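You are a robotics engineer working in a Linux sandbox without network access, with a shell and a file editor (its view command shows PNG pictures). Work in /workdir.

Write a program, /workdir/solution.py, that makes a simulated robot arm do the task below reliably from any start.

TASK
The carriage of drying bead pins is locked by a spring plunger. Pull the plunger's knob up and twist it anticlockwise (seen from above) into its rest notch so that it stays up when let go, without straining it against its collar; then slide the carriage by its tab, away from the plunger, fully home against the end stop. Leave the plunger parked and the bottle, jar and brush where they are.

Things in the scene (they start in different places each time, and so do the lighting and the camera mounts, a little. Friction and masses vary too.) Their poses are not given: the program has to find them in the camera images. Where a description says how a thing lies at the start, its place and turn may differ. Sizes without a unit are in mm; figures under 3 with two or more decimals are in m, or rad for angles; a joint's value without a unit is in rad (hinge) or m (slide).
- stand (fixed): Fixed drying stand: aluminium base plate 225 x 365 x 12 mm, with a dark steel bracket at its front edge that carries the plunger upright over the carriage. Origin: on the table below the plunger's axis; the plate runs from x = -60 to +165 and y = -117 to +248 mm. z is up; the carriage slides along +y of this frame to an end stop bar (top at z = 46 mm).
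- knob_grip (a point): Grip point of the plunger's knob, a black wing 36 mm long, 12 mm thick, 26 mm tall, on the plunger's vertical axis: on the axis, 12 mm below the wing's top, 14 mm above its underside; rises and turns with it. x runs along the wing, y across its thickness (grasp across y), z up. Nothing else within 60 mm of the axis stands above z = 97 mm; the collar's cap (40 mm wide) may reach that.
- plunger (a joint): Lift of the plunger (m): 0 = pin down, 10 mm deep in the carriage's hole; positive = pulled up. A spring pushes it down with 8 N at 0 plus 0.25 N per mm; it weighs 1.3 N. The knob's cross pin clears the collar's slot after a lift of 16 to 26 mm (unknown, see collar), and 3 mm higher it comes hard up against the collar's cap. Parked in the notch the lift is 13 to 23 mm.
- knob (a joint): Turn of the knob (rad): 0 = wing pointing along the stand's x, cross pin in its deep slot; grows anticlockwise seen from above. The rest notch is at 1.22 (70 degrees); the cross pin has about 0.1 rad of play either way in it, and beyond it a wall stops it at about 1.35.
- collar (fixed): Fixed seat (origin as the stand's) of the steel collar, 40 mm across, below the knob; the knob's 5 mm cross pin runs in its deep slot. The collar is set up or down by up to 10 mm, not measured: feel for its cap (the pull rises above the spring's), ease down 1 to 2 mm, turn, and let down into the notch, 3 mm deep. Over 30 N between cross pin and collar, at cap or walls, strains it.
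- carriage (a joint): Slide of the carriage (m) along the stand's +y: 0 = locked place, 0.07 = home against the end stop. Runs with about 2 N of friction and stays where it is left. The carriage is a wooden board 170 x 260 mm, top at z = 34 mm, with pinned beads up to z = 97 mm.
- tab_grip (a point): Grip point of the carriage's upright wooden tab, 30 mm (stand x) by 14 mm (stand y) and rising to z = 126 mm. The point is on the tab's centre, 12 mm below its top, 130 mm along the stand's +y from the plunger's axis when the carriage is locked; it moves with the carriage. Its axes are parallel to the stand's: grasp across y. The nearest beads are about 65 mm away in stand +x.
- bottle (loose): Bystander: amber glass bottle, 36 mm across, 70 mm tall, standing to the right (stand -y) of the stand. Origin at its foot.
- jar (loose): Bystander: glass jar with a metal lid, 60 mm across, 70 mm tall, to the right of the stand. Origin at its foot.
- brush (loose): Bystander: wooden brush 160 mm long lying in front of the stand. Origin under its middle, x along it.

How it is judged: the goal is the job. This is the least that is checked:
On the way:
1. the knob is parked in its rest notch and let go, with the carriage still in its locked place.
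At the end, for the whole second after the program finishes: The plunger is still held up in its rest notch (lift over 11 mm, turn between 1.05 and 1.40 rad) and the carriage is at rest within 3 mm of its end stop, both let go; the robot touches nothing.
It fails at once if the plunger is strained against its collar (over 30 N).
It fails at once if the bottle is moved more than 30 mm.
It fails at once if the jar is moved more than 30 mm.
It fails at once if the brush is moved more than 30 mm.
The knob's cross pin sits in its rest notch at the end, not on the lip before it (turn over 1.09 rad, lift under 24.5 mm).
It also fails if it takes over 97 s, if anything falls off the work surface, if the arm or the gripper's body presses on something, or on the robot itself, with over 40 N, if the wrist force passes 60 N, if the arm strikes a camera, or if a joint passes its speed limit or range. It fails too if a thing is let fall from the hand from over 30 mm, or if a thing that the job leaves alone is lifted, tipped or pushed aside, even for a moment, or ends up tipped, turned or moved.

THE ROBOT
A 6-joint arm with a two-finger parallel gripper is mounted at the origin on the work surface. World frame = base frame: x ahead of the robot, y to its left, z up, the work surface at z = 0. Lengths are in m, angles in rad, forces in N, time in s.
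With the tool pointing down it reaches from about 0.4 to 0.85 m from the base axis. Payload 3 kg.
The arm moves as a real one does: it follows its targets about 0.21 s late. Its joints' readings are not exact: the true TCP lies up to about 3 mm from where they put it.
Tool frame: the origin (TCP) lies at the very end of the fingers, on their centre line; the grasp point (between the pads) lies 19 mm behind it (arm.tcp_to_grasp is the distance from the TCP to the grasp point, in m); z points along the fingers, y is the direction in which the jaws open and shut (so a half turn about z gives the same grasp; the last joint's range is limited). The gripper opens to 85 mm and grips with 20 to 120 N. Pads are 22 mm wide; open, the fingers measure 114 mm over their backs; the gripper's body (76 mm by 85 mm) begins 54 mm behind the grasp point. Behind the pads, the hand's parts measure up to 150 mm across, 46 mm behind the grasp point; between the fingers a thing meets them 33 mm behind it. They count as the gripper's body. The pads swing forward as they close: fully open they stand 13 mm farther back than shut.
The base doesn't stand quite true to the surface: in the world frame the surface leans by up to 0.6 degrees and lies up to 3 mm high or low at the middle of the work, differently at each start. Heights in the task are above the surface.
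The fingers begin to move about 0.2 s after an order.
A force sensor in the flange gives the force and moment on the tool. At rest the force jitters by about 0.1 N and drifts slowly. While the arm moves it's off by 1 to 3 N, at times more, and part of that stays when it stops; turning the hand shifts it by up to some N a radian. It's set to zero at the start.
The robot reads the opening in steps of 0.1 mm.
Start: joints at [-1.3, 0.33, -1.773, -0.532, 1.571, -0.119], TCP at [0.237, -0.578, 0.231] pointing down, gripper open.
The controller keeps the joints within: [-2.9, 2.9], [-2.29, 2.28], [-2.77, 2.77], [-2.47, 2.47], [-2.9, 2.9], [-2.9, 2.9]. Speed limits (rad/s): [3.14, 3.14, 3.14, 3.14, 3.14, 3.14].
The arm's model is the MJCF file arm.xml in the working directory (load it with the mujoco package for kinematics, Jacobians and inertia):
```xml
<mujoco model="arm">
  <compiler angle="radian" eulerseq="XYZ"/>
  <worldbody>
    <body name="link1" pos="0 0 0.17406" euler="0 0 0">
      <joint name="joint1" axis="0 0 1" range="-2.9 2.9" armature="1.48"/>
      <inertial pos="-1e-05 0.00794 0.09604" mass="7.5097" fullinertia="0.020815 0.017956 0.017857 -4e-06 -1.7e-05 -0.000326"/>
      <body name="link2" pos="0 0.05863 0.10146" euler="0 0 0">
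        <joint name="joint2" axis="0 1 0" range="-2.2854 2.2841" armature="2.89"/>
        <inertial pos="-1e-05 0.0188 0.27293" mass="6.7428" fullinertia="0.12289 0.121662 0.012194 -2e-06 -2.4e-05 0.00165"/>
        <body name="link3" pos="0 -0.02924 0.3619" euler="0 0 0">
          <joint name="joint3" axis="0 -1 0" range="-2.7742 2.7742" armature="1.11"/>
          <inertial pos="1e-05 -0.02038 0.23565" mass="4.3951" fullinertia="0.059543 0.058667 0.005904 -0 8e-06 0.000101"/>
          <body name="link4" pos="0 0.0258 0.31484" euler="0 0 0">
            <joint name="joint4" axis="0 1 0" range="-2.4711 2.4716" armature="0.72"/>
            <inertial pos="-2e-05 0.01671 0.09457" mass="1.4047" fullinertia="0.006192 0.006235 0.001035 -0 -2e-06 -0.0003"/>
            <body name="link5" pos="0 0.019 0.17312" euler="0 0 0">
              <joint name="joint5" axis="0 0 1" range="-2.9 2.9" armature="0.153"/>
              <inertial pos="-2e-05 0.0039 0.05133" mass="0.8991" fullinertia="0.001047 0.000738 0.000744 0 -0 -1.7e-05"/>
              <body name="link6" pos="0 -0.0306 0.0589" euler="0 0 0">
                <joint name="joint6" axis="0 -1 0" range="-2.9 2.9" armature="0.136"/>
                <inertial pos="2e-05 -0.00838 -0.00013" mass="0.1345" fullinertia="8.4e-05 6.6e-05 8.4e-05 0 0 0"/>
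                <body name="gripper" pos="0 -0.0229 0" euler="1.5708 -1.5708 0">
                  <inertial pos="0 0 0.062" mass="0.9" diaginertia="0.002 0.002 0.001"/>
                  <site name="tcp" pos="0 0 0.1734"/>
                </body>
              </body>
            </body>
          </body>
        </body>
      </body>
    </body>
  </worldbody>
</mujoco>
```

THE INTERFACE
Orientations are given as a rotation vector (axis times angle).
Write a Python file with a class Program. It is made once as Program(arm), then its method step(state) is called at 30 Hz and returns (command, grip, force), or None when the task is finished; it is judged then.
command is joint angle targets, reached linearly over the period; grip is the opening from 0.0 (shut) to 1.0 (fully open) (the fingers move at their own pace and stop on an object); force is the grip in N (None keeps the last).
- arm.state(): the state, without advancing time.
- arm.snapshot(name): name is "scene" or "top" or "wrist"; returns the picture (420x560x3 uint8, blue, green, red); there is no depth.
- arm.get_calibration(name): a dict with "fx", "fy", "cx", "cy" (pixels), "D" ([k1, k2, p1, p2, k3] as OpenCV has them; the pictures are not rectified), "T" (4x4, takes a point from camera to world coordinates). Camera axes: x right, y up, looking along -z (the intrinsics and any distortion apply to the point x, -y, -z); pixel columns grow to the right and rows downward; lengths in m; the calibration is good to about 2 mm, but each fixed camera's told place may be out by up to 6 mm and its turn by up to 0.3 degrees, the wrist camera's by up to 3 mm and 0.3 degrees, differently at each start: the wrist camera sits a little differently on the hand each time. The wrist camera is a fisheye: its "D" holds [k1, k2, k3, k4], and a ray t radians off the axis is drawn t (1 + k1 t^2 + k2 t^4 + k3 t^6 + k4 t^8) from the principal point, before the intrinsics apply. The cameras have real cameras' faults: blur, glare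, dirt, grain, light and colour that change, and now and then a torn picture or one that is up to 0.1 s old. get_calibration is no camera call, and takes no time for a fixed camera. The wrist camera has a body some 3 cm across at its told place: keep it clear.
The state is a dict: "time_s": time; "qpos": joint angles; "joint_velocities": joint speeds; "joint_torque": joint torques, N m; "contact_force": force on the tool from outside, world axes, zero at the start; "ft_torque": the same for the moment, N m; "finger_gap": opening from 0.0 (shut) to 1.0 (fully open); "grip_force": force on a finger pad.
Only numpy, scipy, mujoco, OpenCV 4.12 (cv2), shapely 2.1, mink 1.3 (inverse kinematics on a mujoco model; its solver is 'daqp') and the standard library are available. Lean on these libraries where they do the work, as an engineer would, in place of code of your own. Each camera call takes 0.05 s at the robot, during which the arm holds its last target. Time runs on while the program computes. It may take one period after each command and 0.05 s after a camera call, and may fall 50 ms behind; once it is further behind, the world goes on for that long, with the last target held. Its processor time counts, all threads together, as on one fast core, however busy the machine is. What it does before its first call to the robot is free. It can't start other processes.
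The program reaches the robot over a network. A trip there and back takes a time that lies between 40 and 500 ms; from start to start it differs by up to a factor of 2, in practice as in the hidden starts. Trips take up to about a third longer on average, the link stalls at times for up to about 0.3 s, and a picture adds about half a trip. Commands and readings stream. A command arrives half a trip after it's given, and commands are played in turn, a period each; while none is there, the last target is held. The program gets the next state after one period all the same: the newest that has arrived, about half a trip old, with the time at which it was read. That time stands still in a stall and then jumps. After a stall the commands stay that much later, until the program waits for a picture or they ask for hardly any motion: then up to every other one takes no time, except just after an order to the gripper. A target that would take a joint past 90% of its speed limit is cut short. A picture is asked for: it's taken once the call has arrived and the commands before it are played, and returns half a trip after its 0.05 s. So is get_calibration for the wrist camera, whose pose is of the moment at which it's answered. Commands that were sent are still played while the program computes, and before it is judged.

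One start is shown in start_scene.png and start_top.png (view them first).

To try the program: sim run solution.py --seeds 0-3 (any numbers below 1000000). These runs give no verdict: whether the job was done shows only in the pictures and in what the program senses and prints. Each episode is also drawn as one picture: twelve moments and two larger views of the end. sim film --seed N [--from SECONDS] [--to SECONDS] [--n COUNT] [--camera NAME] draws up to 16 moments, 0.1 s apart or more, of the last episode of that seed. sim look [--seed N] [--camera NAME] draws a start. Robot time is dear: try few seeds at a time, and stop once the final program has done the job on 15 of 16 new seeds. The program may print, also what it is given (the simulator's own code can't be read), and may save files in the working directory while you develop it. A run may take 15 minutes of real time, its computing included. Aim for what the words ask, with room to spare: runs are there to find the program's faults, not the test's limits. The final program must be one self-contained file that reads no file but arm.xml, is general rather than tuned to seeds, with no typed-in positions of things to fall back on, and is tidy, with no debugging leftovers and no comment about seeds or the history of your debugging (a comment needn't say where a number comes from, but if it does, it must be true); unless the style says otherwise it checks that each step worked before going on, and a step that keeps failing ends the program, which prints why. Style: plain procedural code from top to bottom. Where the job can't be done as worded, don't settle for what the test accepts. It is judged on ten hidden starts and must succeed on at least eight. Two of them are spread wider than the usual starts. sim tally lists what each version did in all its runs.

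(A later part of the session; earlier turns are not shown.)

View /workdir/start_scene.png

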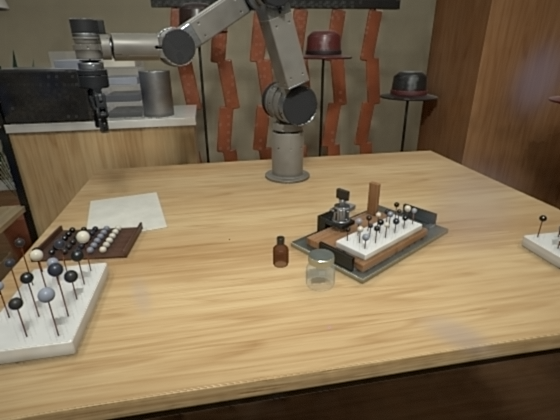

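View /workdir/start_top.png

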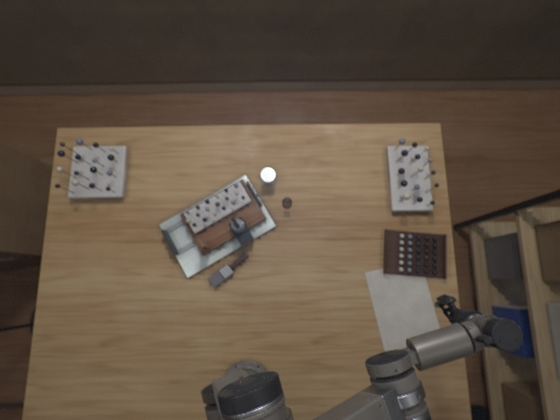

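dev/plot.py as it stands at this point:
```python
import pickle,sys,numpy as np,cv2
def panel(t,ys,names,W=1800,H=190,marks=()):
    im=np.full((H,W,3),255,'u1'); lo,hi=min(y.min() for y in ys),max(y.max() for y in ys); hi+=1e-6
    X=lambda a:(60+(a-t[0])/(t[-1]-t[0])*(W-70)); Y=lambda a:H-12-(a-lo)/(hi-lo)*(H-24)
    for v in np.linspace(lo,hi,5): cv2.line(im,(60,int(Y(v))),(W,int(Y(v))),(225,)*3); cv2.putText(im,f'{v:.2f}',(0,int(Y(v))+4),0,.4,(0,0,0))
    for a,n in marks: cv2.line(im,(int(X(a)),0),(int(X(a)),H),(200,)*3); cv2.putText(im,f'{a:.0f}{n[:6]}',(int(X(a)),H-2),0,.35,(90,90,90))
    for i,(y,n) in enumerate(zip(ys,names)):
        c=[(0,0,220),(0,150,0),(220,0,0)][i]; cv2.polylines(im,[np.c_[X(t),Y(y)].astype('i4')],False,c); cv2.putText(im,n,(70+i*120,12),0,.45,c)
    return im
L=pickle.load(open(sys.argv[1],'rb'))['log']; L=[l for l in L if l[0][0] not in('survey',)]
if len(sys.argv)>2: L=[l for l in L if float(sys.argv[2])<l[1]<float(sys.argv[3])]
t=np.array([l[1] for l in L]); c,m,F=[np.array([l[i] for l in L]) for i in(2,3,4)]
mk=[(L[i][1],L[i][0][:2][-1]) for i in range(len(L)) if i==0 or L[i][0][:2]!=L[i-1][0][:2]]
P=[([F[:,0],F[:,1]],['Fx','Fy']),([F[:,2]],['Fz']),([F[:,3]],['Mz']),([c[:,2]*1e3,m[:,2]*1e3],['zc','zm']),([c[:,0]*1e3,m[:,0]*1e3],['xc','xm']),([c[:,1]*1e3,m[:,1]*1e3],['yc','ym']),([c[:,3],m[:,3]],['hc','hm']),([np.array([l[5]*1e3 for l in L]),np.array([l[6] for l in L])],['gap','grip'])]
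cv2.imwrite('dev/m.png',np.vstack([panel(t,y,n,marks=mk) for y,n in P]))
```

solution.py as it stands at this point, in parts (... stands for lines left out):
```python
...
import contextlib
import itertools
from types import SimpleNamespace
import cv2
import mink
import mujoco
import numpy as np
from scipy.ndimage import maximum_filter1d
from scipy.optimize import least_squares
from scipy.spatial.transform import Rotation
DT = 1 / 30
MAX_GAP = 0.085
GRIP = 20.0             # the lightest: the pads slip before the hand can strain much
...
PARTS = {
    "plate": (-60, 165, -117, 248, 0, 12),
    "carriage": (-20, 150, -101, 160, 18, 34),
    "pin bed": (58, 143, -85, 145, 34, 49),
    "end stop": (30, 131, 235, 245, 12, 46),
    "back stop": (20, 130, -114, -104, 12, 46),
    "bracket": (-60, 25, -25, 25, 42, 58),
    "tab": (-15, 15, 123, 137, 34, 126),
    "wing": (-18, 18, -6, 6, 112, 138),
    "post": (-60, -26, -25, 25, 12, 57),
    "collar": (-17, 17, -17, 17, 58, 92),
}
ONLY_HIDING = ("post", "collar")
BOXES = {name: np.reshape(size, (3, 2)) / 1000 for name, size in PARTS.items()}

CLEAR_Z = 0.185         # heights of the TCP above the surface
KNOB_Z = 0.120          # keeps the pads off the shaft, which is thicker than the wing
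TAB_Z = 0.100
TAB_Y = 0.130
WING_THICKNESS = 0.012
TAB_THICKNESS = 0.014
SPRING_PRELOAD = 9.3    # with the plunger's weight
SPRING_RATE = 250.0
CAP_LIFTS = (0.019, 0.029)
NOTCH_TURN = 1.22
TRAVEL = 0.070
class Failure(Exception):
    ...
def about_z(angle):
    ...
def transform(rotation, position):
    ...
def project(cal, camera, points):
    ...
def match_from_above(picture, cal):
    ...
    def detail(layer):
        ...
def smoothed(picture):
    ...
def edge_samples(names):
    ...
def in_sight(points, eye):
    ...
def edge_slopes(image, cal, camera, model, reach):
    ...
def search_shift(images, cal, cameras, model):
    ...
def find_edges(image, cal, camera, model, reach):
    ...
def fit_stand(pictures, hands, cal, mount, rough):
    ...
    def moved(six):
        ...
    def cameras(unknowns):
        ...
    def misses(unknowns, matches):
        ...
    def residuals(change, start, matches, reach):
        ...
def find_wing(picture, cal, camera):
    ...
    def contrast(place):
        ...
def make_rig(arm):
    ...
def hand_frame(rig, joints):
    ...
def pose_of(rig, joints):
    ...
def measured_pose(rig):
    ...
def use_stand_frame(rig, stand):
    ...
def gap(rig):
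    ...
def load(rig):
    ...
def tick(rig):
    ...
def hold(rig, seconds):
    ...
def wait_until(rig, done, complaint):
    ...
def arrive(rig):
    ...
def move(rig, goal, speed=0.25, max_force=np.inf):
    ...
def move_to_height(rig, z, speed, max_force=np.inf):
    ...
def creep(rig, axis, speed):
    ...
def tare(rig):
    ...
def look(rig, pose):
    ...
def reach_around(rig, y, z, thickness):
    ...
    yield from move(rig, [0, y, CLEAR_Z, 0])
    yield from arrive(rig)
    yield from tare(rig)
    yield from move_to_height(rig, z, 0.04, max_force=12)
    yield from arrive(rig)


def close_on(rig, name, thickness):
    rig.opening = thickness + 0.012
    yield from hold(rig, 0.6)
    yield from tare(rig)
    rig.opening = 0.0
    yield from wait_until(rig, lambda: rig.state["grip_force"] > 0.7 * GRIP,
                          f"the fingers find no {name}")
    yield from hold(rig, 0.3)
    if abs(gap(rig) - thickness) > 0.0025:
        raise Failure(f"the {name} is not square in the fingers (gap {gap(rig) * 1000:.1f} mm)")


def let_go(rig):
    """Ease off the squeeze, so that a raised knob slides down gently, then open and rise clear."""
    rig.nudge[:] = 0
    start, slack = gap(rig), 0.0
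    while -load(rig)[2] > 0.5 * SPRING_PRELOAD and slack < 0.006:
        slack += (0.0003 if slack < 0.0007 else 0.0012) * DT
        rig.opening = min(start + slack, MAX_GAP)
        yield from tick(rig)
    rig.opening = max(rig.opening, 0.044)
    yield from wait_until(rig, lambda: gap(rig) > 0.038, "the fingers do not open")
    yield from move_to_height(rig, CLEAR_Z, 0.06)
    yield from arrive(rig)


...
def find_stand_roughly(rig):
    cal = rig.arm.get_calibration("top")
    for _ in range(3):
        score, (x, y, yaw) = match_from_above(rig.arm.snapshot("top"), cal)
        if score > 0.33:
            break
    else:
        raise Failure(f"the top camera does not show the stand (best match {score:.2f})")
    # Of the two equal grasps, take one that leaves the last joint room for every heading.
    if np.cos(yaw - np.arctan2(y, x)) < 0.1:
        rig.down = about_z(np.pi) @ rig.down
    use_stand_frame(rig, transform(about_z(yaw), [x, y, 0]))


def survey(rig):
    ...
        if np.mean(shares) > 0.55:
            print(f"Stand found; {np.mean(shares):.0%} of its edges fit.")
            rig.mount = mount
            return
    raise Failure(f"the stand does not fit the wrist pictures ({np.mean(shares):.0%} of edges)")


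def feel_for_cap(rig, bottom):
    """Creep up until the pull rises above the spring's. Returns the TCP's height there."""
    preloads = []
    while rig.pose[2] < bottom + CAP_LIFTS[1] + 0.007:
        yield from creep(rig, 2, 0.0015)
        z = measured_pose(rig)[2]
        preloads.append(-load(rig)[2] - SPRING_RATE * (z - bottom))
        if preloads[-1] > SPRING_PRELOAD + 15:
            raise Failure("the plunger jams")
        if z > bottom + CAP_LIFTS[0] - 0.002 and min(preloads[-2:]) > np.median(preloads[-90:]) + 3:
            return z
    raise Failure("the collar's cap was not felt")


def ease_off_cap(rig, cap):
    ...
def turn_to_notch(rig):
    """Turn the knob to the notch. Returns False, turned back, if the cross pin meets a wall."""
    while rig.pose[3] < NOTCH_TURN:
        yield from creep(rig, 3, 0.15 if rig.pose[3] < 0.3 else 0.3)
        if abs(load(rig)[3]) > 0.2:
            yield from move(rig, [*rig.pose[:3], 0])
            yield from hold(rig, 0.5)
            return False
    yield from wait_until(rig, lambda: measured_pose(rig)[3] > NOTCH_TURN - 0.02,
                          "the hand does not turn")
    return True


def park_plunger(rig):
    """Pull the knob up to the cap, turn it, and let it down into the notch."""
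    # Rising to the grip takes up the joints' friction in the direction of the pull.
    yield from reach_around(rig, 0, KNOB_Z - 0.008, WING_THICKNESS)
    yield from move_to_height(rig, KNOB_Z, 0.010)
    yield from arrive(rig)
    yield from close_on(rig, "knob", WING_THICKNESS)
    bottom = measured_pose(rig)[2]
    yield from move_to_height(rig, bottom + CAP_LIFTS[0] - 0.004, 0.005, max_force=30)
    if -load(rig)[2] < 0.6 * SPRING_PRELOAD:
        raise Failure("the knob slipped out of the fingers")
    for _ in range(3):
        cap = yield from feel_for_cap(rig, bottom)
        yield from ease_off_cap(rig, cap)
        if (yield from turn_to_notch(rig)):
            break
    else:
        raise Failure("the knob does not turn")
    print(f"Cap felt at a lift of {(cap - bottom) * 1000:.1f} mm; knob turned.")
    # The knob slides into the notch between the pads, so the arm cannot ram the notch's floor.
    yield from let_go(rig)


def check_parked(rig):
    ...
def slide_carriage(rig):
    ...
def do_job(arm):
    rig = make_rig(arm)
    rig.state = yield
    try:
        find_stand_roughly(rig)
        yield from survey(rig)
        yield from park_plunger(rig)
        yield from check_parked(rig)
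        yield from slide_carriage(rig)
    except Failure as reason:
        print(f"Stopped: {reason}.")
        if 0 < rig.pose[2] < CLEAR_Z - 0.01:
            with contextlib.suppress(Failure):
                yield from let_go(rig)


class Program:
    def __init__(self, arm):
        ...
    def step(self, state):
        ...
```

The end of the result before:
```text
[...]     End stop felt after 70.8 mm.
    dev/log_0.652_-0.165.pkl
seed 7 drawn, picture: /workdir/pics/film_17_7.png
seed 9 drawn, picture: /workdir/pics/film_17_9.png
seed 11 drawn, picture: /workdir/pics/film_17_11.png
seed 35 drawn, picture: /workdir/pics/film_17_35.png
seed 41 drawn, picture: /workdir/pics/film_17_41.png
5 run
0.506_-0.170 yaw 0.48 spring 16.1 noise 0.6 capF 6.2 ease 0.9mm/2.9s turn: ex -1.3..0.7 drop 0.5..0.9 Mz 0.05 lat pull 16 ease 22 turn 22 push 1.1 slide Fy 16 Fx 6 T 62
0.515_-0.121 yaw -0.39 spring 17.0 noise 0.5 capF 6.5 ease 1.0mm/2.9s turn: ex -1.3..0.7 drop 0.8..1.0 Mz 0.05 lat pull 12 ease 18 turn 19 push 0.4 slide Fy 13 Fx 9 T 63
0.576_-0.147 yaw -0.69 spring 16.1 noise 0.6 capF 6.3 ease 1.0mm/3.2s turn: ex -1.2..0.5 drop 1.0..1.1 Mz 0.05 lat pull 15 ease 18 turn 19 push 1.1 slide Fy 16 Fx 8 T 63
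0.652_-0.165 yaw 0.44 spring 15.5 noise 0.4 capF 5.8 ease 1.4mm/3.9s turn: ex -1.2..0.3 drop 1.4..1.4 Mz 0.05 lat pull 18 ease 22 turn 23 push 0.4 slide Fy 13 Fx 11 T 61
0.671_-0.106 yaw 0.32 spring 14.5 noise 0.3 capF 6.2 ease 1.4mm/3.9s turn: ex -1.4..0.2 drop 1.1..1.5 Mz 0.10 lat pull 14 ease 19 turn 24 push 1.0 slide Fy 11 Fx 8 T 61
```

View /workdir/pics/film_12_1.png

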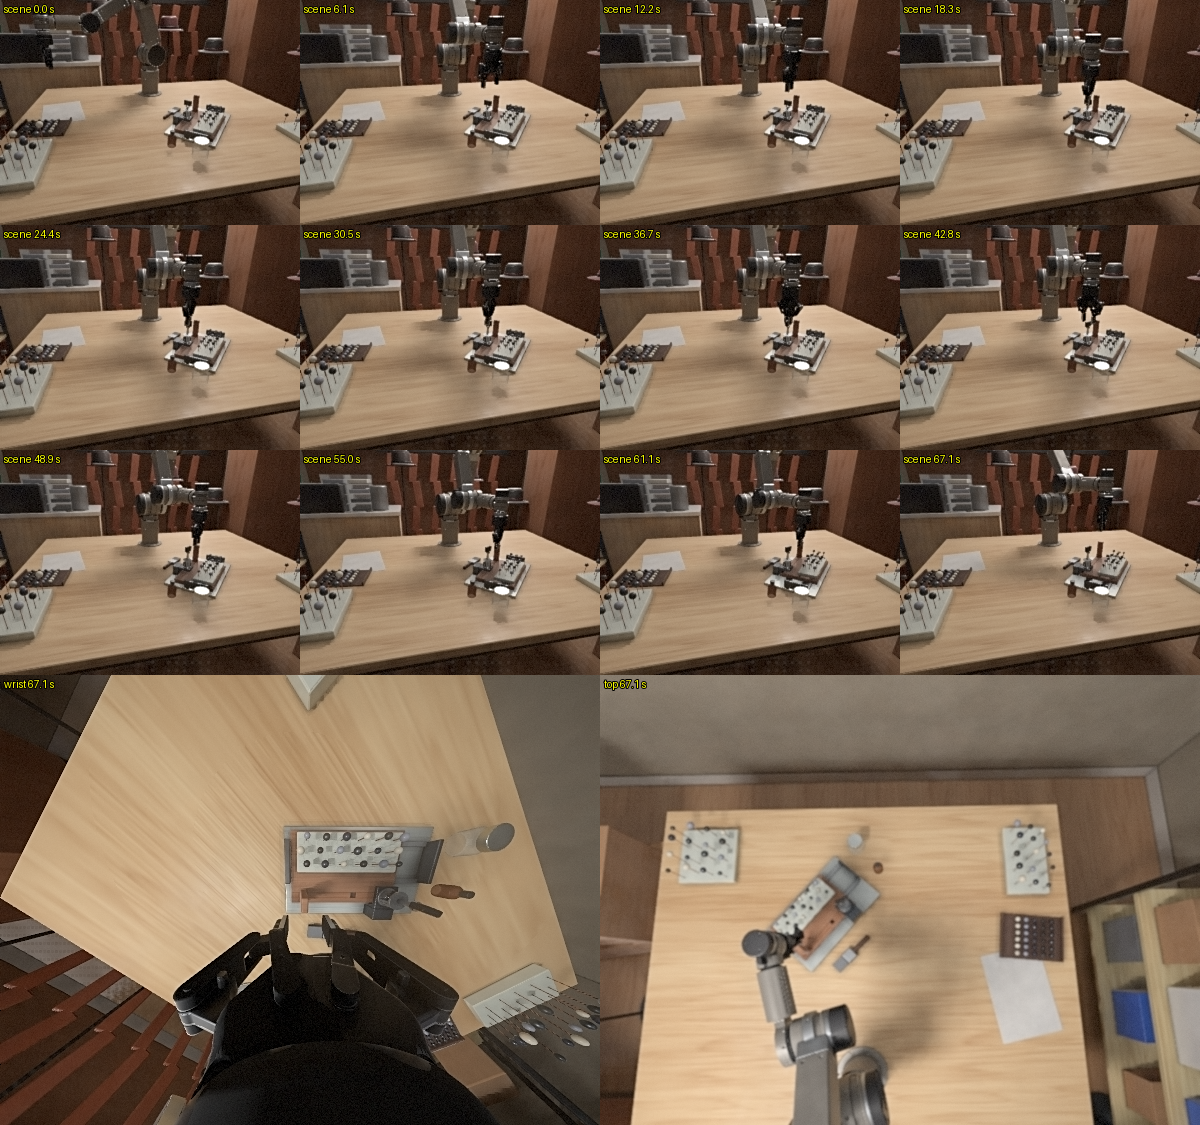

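```bash
cd /workdir; cat > dev/ver.py <<'E'
import sys,pickle; sys.path.insert(0,'.')
import solution as S
from solution import *
rows=[]
B0={k:v.copy() for k,v in BOXES.items()}
for f in sys.argv[1:]:
    D=pickle.load(open(f,'rb')); cal=D['cal']; rig=SimpleNamespace(kinematics=mink.Configuration(mujoco.MjModel.from_xml_path('arm.xml')))
    W=[(p[1],np.linalg.inv(D['stand'])@hand_frame(rig,p[2]['qpos'])@D['mount']) for p in D['pics'] if p[0]=='wrist']
    for k in B0: BOXES[k]=B0[k].copy()
    before=find_wing(W[2][0],cal,W[2][1])
    im,cam=W[-1]; I=smoothed(im)
    def sc(model,T,I=I,cam=cam): return np.sqrt(edge_slopes(I,cal,np.linalg.inv(T)@cam,model,.5)[-1].max(1)).mean()
    fixed=edge_samples(['plate','end stop','back stop','bracket']); car=edge_samples(['carriage','pin bed','tab']); wing=edge_samples(['wing'])
    g=np.arange(-.004,.0041,.0005)
    d=max(itertools.product(g,g),key=lambda d:sc(fixed,transform(np.eye(3),[*d,0])))
    y=max(np.arange(.05,.08,.00025),key=lambda y:sc(car,transform(np.eye(3),[d[0],d[1]+y,0])))
    w=max(itertools.product(np.arange(.9,1.5,.02),np.arange(.008,.03,.0005)),key=lambda w:sum(sc(wing,transform(about_z(w[0]),[*dd,w[1]]),smoothed(v[0]),v[1]) for v,dd in((W[-1],d),(W[-2],(0,0)))))
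    L=D['log']; fe=[l for l in L if 'feel_for_cap' in l[0]]; b=[l for l in L if 'close_on' in l[0] and l[0][0]=='park_plunger'][-1][3][2]
    print(f[8:-4],'before',np.round(before,3),'| slide %.1f'%(y*1e3),'turn %.2f lift %.1f'%(w[0],w[1]*1e3),'cap-6: %.1f'%((fe[-1][3][2]-b)*1e3-6))
    r=[]
    for (im,cam),P,h in((W[-2],[0,0,.12],45),(W[-1],[0,0,.11],45),(W[-1],[.06,.2,.04],75)):
        u,v=project(cal,cam,np.array([P]))[0].astype(int); c=im[v-h:v+h,u-h:u+h]; r.append(cv2.resize((255*(c/255.)**.65).astype('u1'),(300,300),interpolation=cv2.INTER_CUBIC))
    rows.append(np.hstack(r))
if len(rows)%2: rows.append(rows[0]*0)
cv2.imwrite('dev/m.png',np.vstack([np.hstack(rows[i:i+2]) for i in range(0,len(rows),2)]))
E
python dev/ver.py dev/log_*; cp dev/m.png dev/m0.png; python dev/plot.py dev/log_0.652_-0.165.pkl 26 62
```

View /workdir/dev/m0.png

View /workdir/dev/m.png

```text
0.506_-0.170 before [-0.02  0.  ] | slide 72.8 turn 1.18 lift 21.5 cap-6: 21.4
0.515_-0.121 before [0.06 0.01] | slide 72.5 turn 1.22 lift 23.0 cap-6: 22.7
0.576_-0.147 before [-0.02   0.004] | slide 71.0 turn 1.20 lift 22.5 cap-6: 21.2
0.652_-0.165 before [0.78  0.008] | slide 73.3 turn 1.22 lift 17.5 cap-6: 16.5
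0.671_-0.106 before [0.02  0.004] | slide 73.0 turn 1.20 lift 12.0 cap-6: 13.4
```

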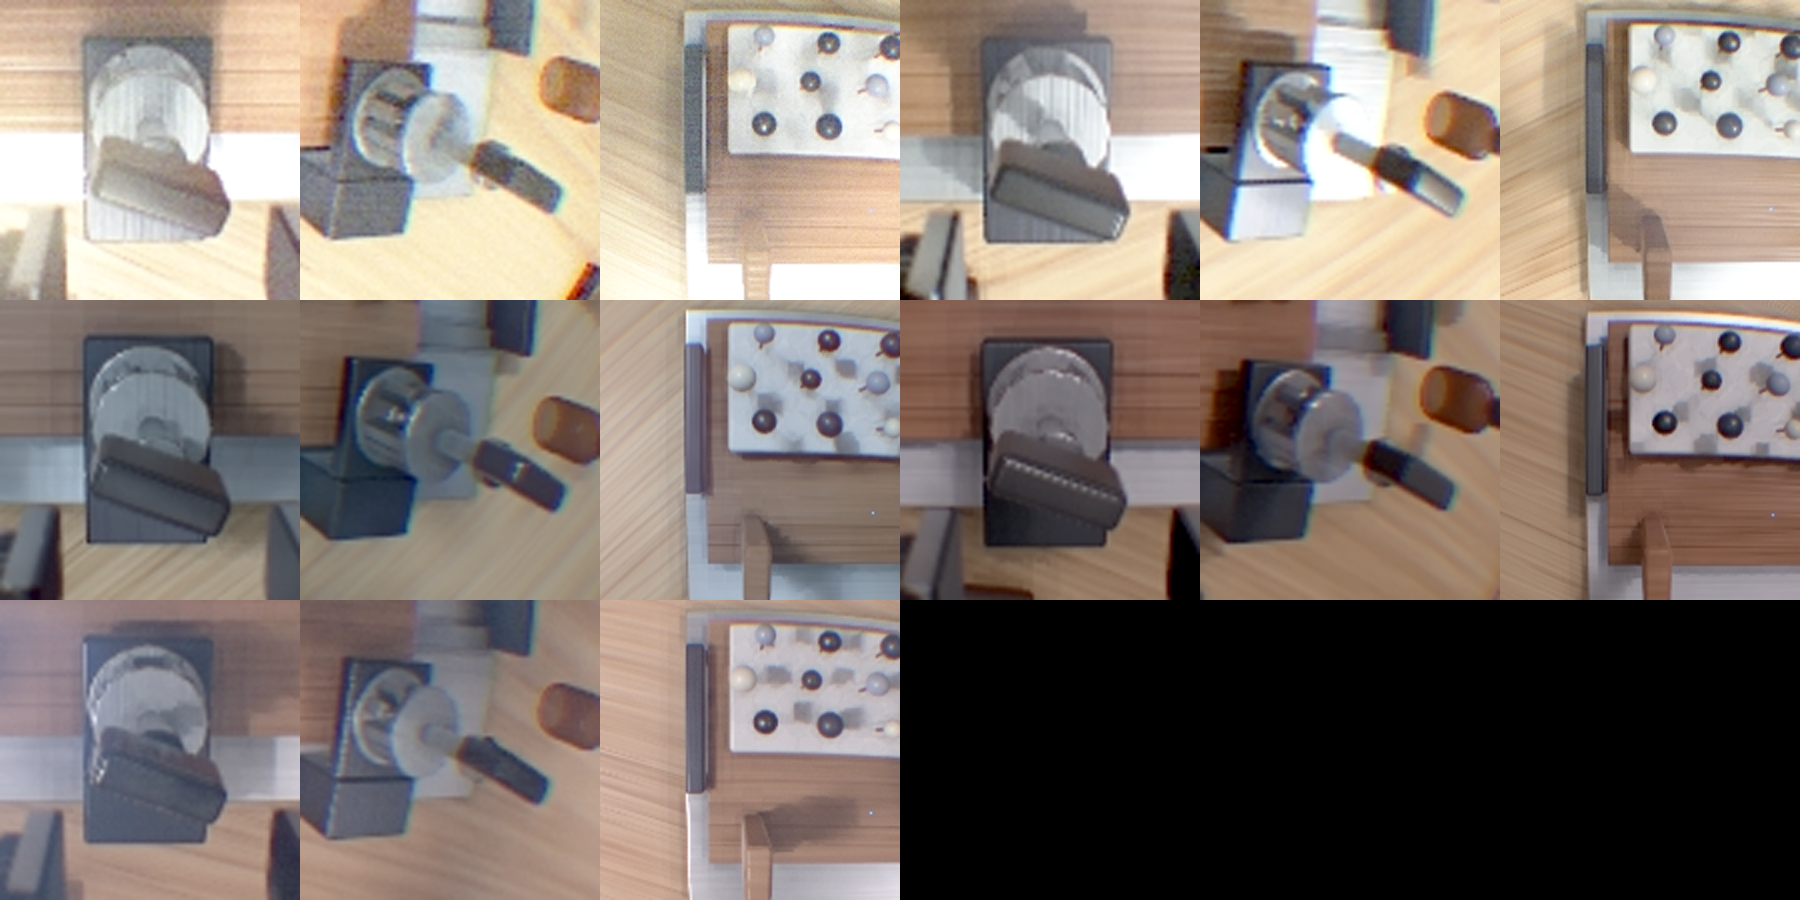

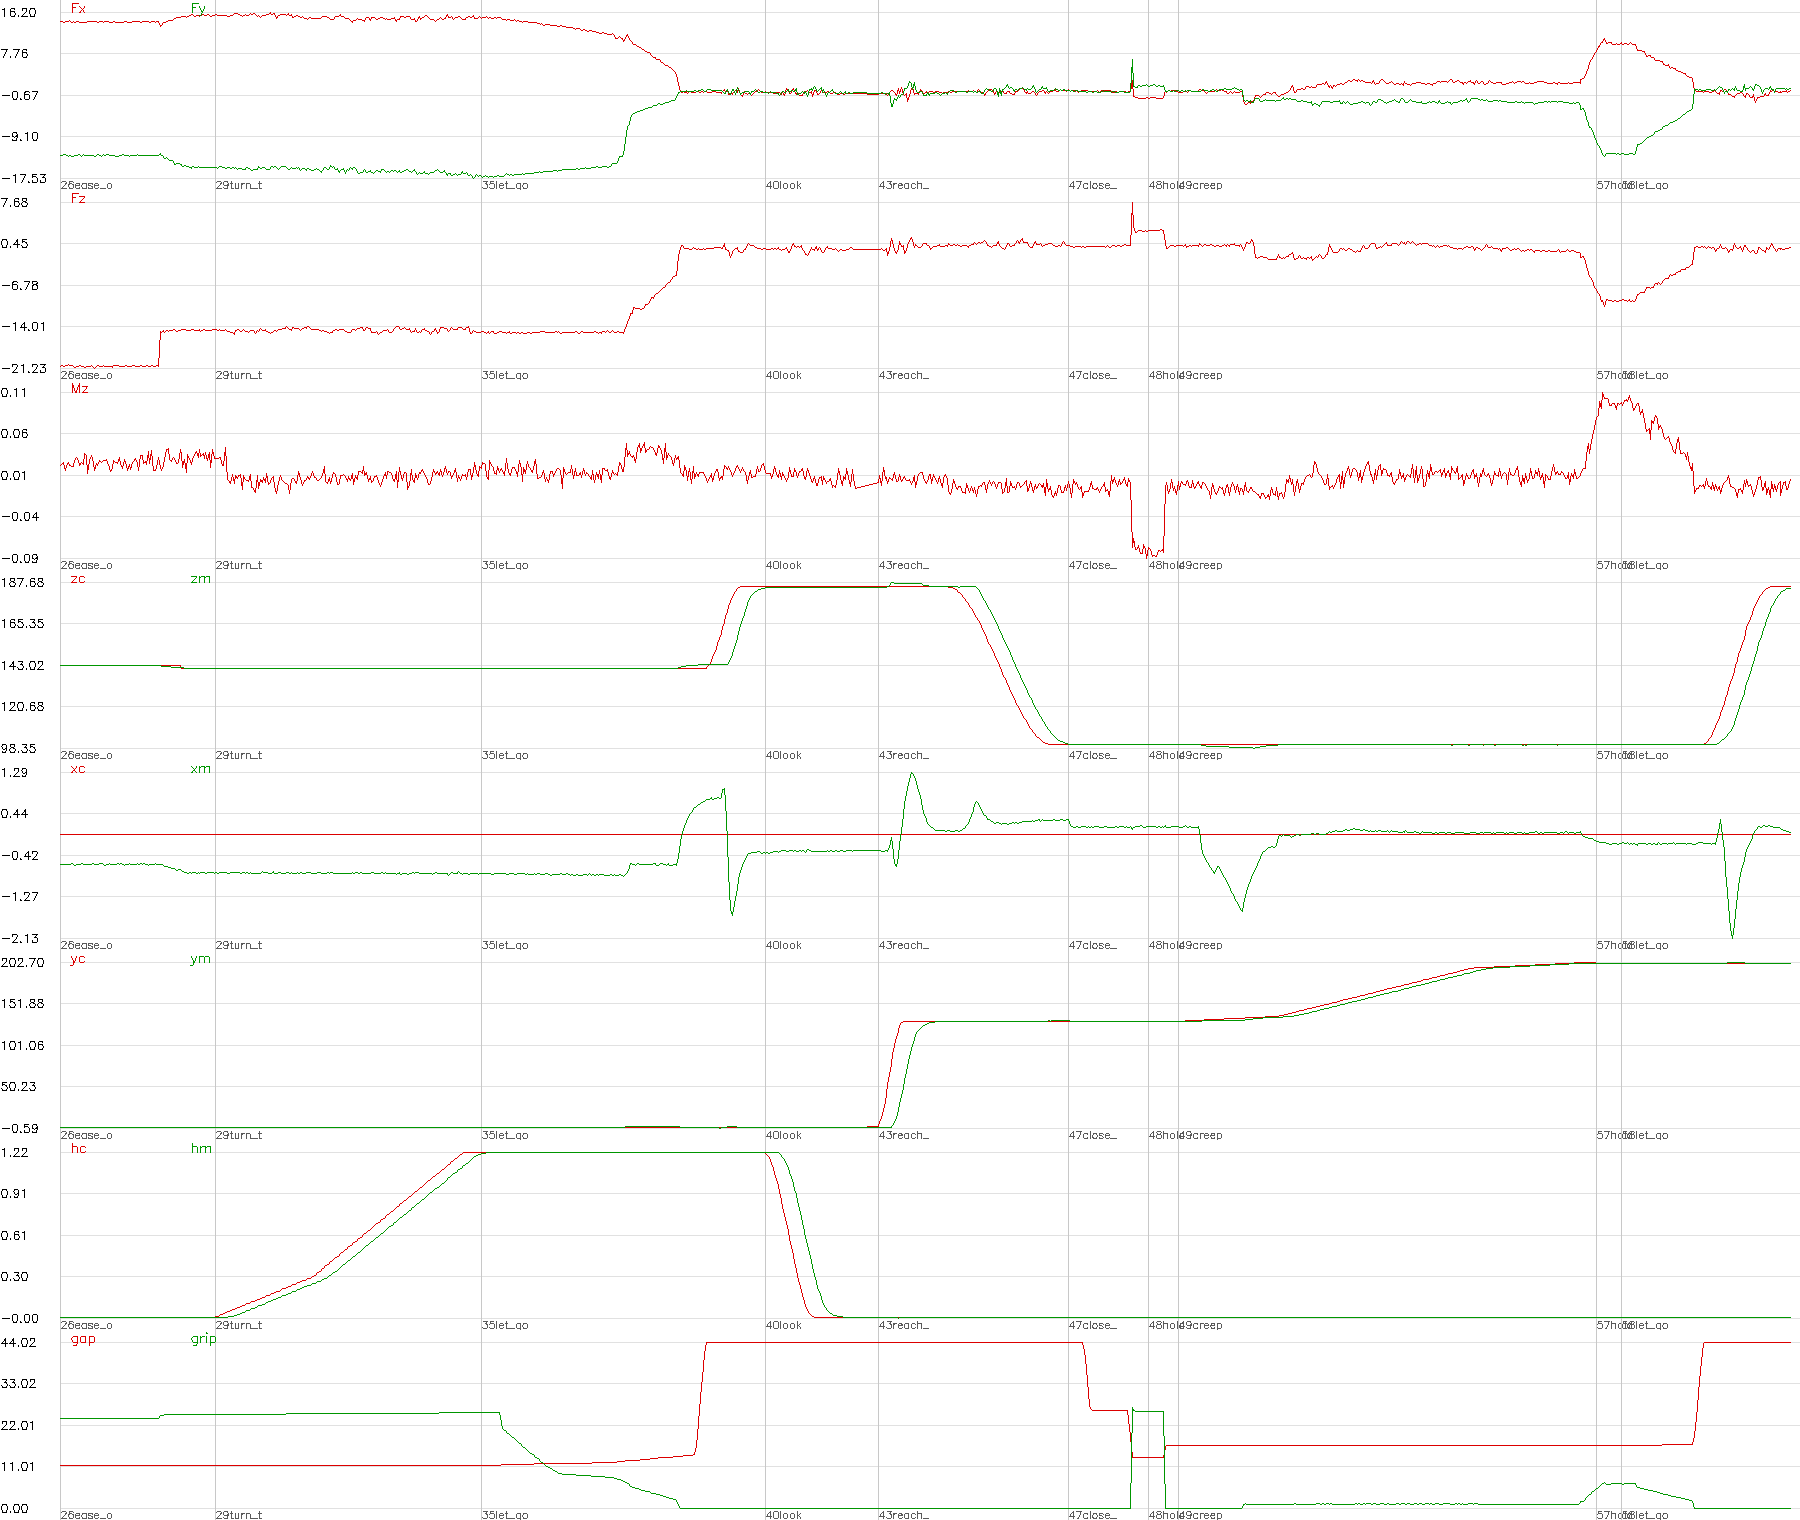

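```bash
cd /workdir; python - <<'E'
s=open('solution.py').read()
def rep(a,b):
    global s
    assert s.count(a)==1,a
    s=s.replace(a,b)
rep("keeps the pads off the shaft, which is thicker than the wing","keeps the pads off the thicker hub under the wing")
a=s.index("def close_on"); b=s.index("def let_go")
s=s[:a]+'''def close_on(rig, name, thickness):
    """Grip a handle; if the gap is not the handle's thickness, try again a little higher."""
    for attempt in range(3):
        rig.opening = thickness + 0.012
        yield from hold(rig, 0.6)
        if attempt:
            yield from move_to_height(rig, rig.pose[2] + 0.003, 0.010)
            yield from arrive(rig)
        yield from tare(rig)
        rig.opening = 0.0
        yield from wait_until(rig, lambda: rig.state["grip_force"] > 0.7 * GRIP,
                              f"the fingers find no {name}")
        yield from hold(rig, 0.3)
        if abs(gap(rig) - thickness) < 0.002:
            return
    raise Failure(f"the {name} is not square in the fingers (gap {gap(rig) * 1000:.1f} mm)")


'''+s[b:]
rep('''    # Of the two equal grasps, take one that leaves the last joint room for every heading.
    if np.cos(yaw - np.arctan2(y, x)) < 0.1:
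''','''    # Of the two equal grasps, take the one nearer the middle of the last joint's range.
    # The arm's sideways offset puts that middle a little clockwise of the stand's bearing.
    if np.cos(yaw - (np.arctan2(y, x) - 0.12)) < 0:
''')
rep("0.005, max_force=30)","0.005, max_force=40)")
rep('''        if abs(load(rig)[3]) > 0.2:
''','''        # The limit grows with the turn, as the sensor's bias does.
        if -load(rig)[3] > 0.15 + 0.12 * rig.pose[3]:
''')
open('solution.py','w').write(s)
E
cat > dev/exp.py <<'E'

KNOB_Z=0.112
_real=feel_for_cap; _n=[]
def feel_for_cap(rig,bottom):
    if _n: return (yield from _real(rig,bottom))
    _n.append(1)
    while measured_pose(rig)[2]<bottom+.019: yield from creep(rig,2,.0015)
    return measured_pose(rig)[2]
E
mv dev/log_* dev/old; cat solution.py dev/exp.py dev/tail.py > dev/run.py; sim run dev/run.py --seeds 0; python dev/plot.py dev/log_0.59* 13 62
```

View /workdir/dev/m.png

```text
seed 0: ran (76.98 s, 1.88 s of it while the program computed)
  peaks (forces smoothed over 0.04 s; joint_speed as a share of its limit): {'wrist_N': 29.61, 'joint_speed': 0.56}
  printed:
    Stand found; 80% of its edges fit.
    Cap felt at a lift of 24.6 mm; knob turned.
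    Plunger parked (turn 1.22 rad, lift 22 mm).
    End stop felt after 71.1 mm.
    dev/log_0.590_-0.133.pkl
seed 0 drawn, picture: /workdir/pics/film_18_0.png
1 run
```

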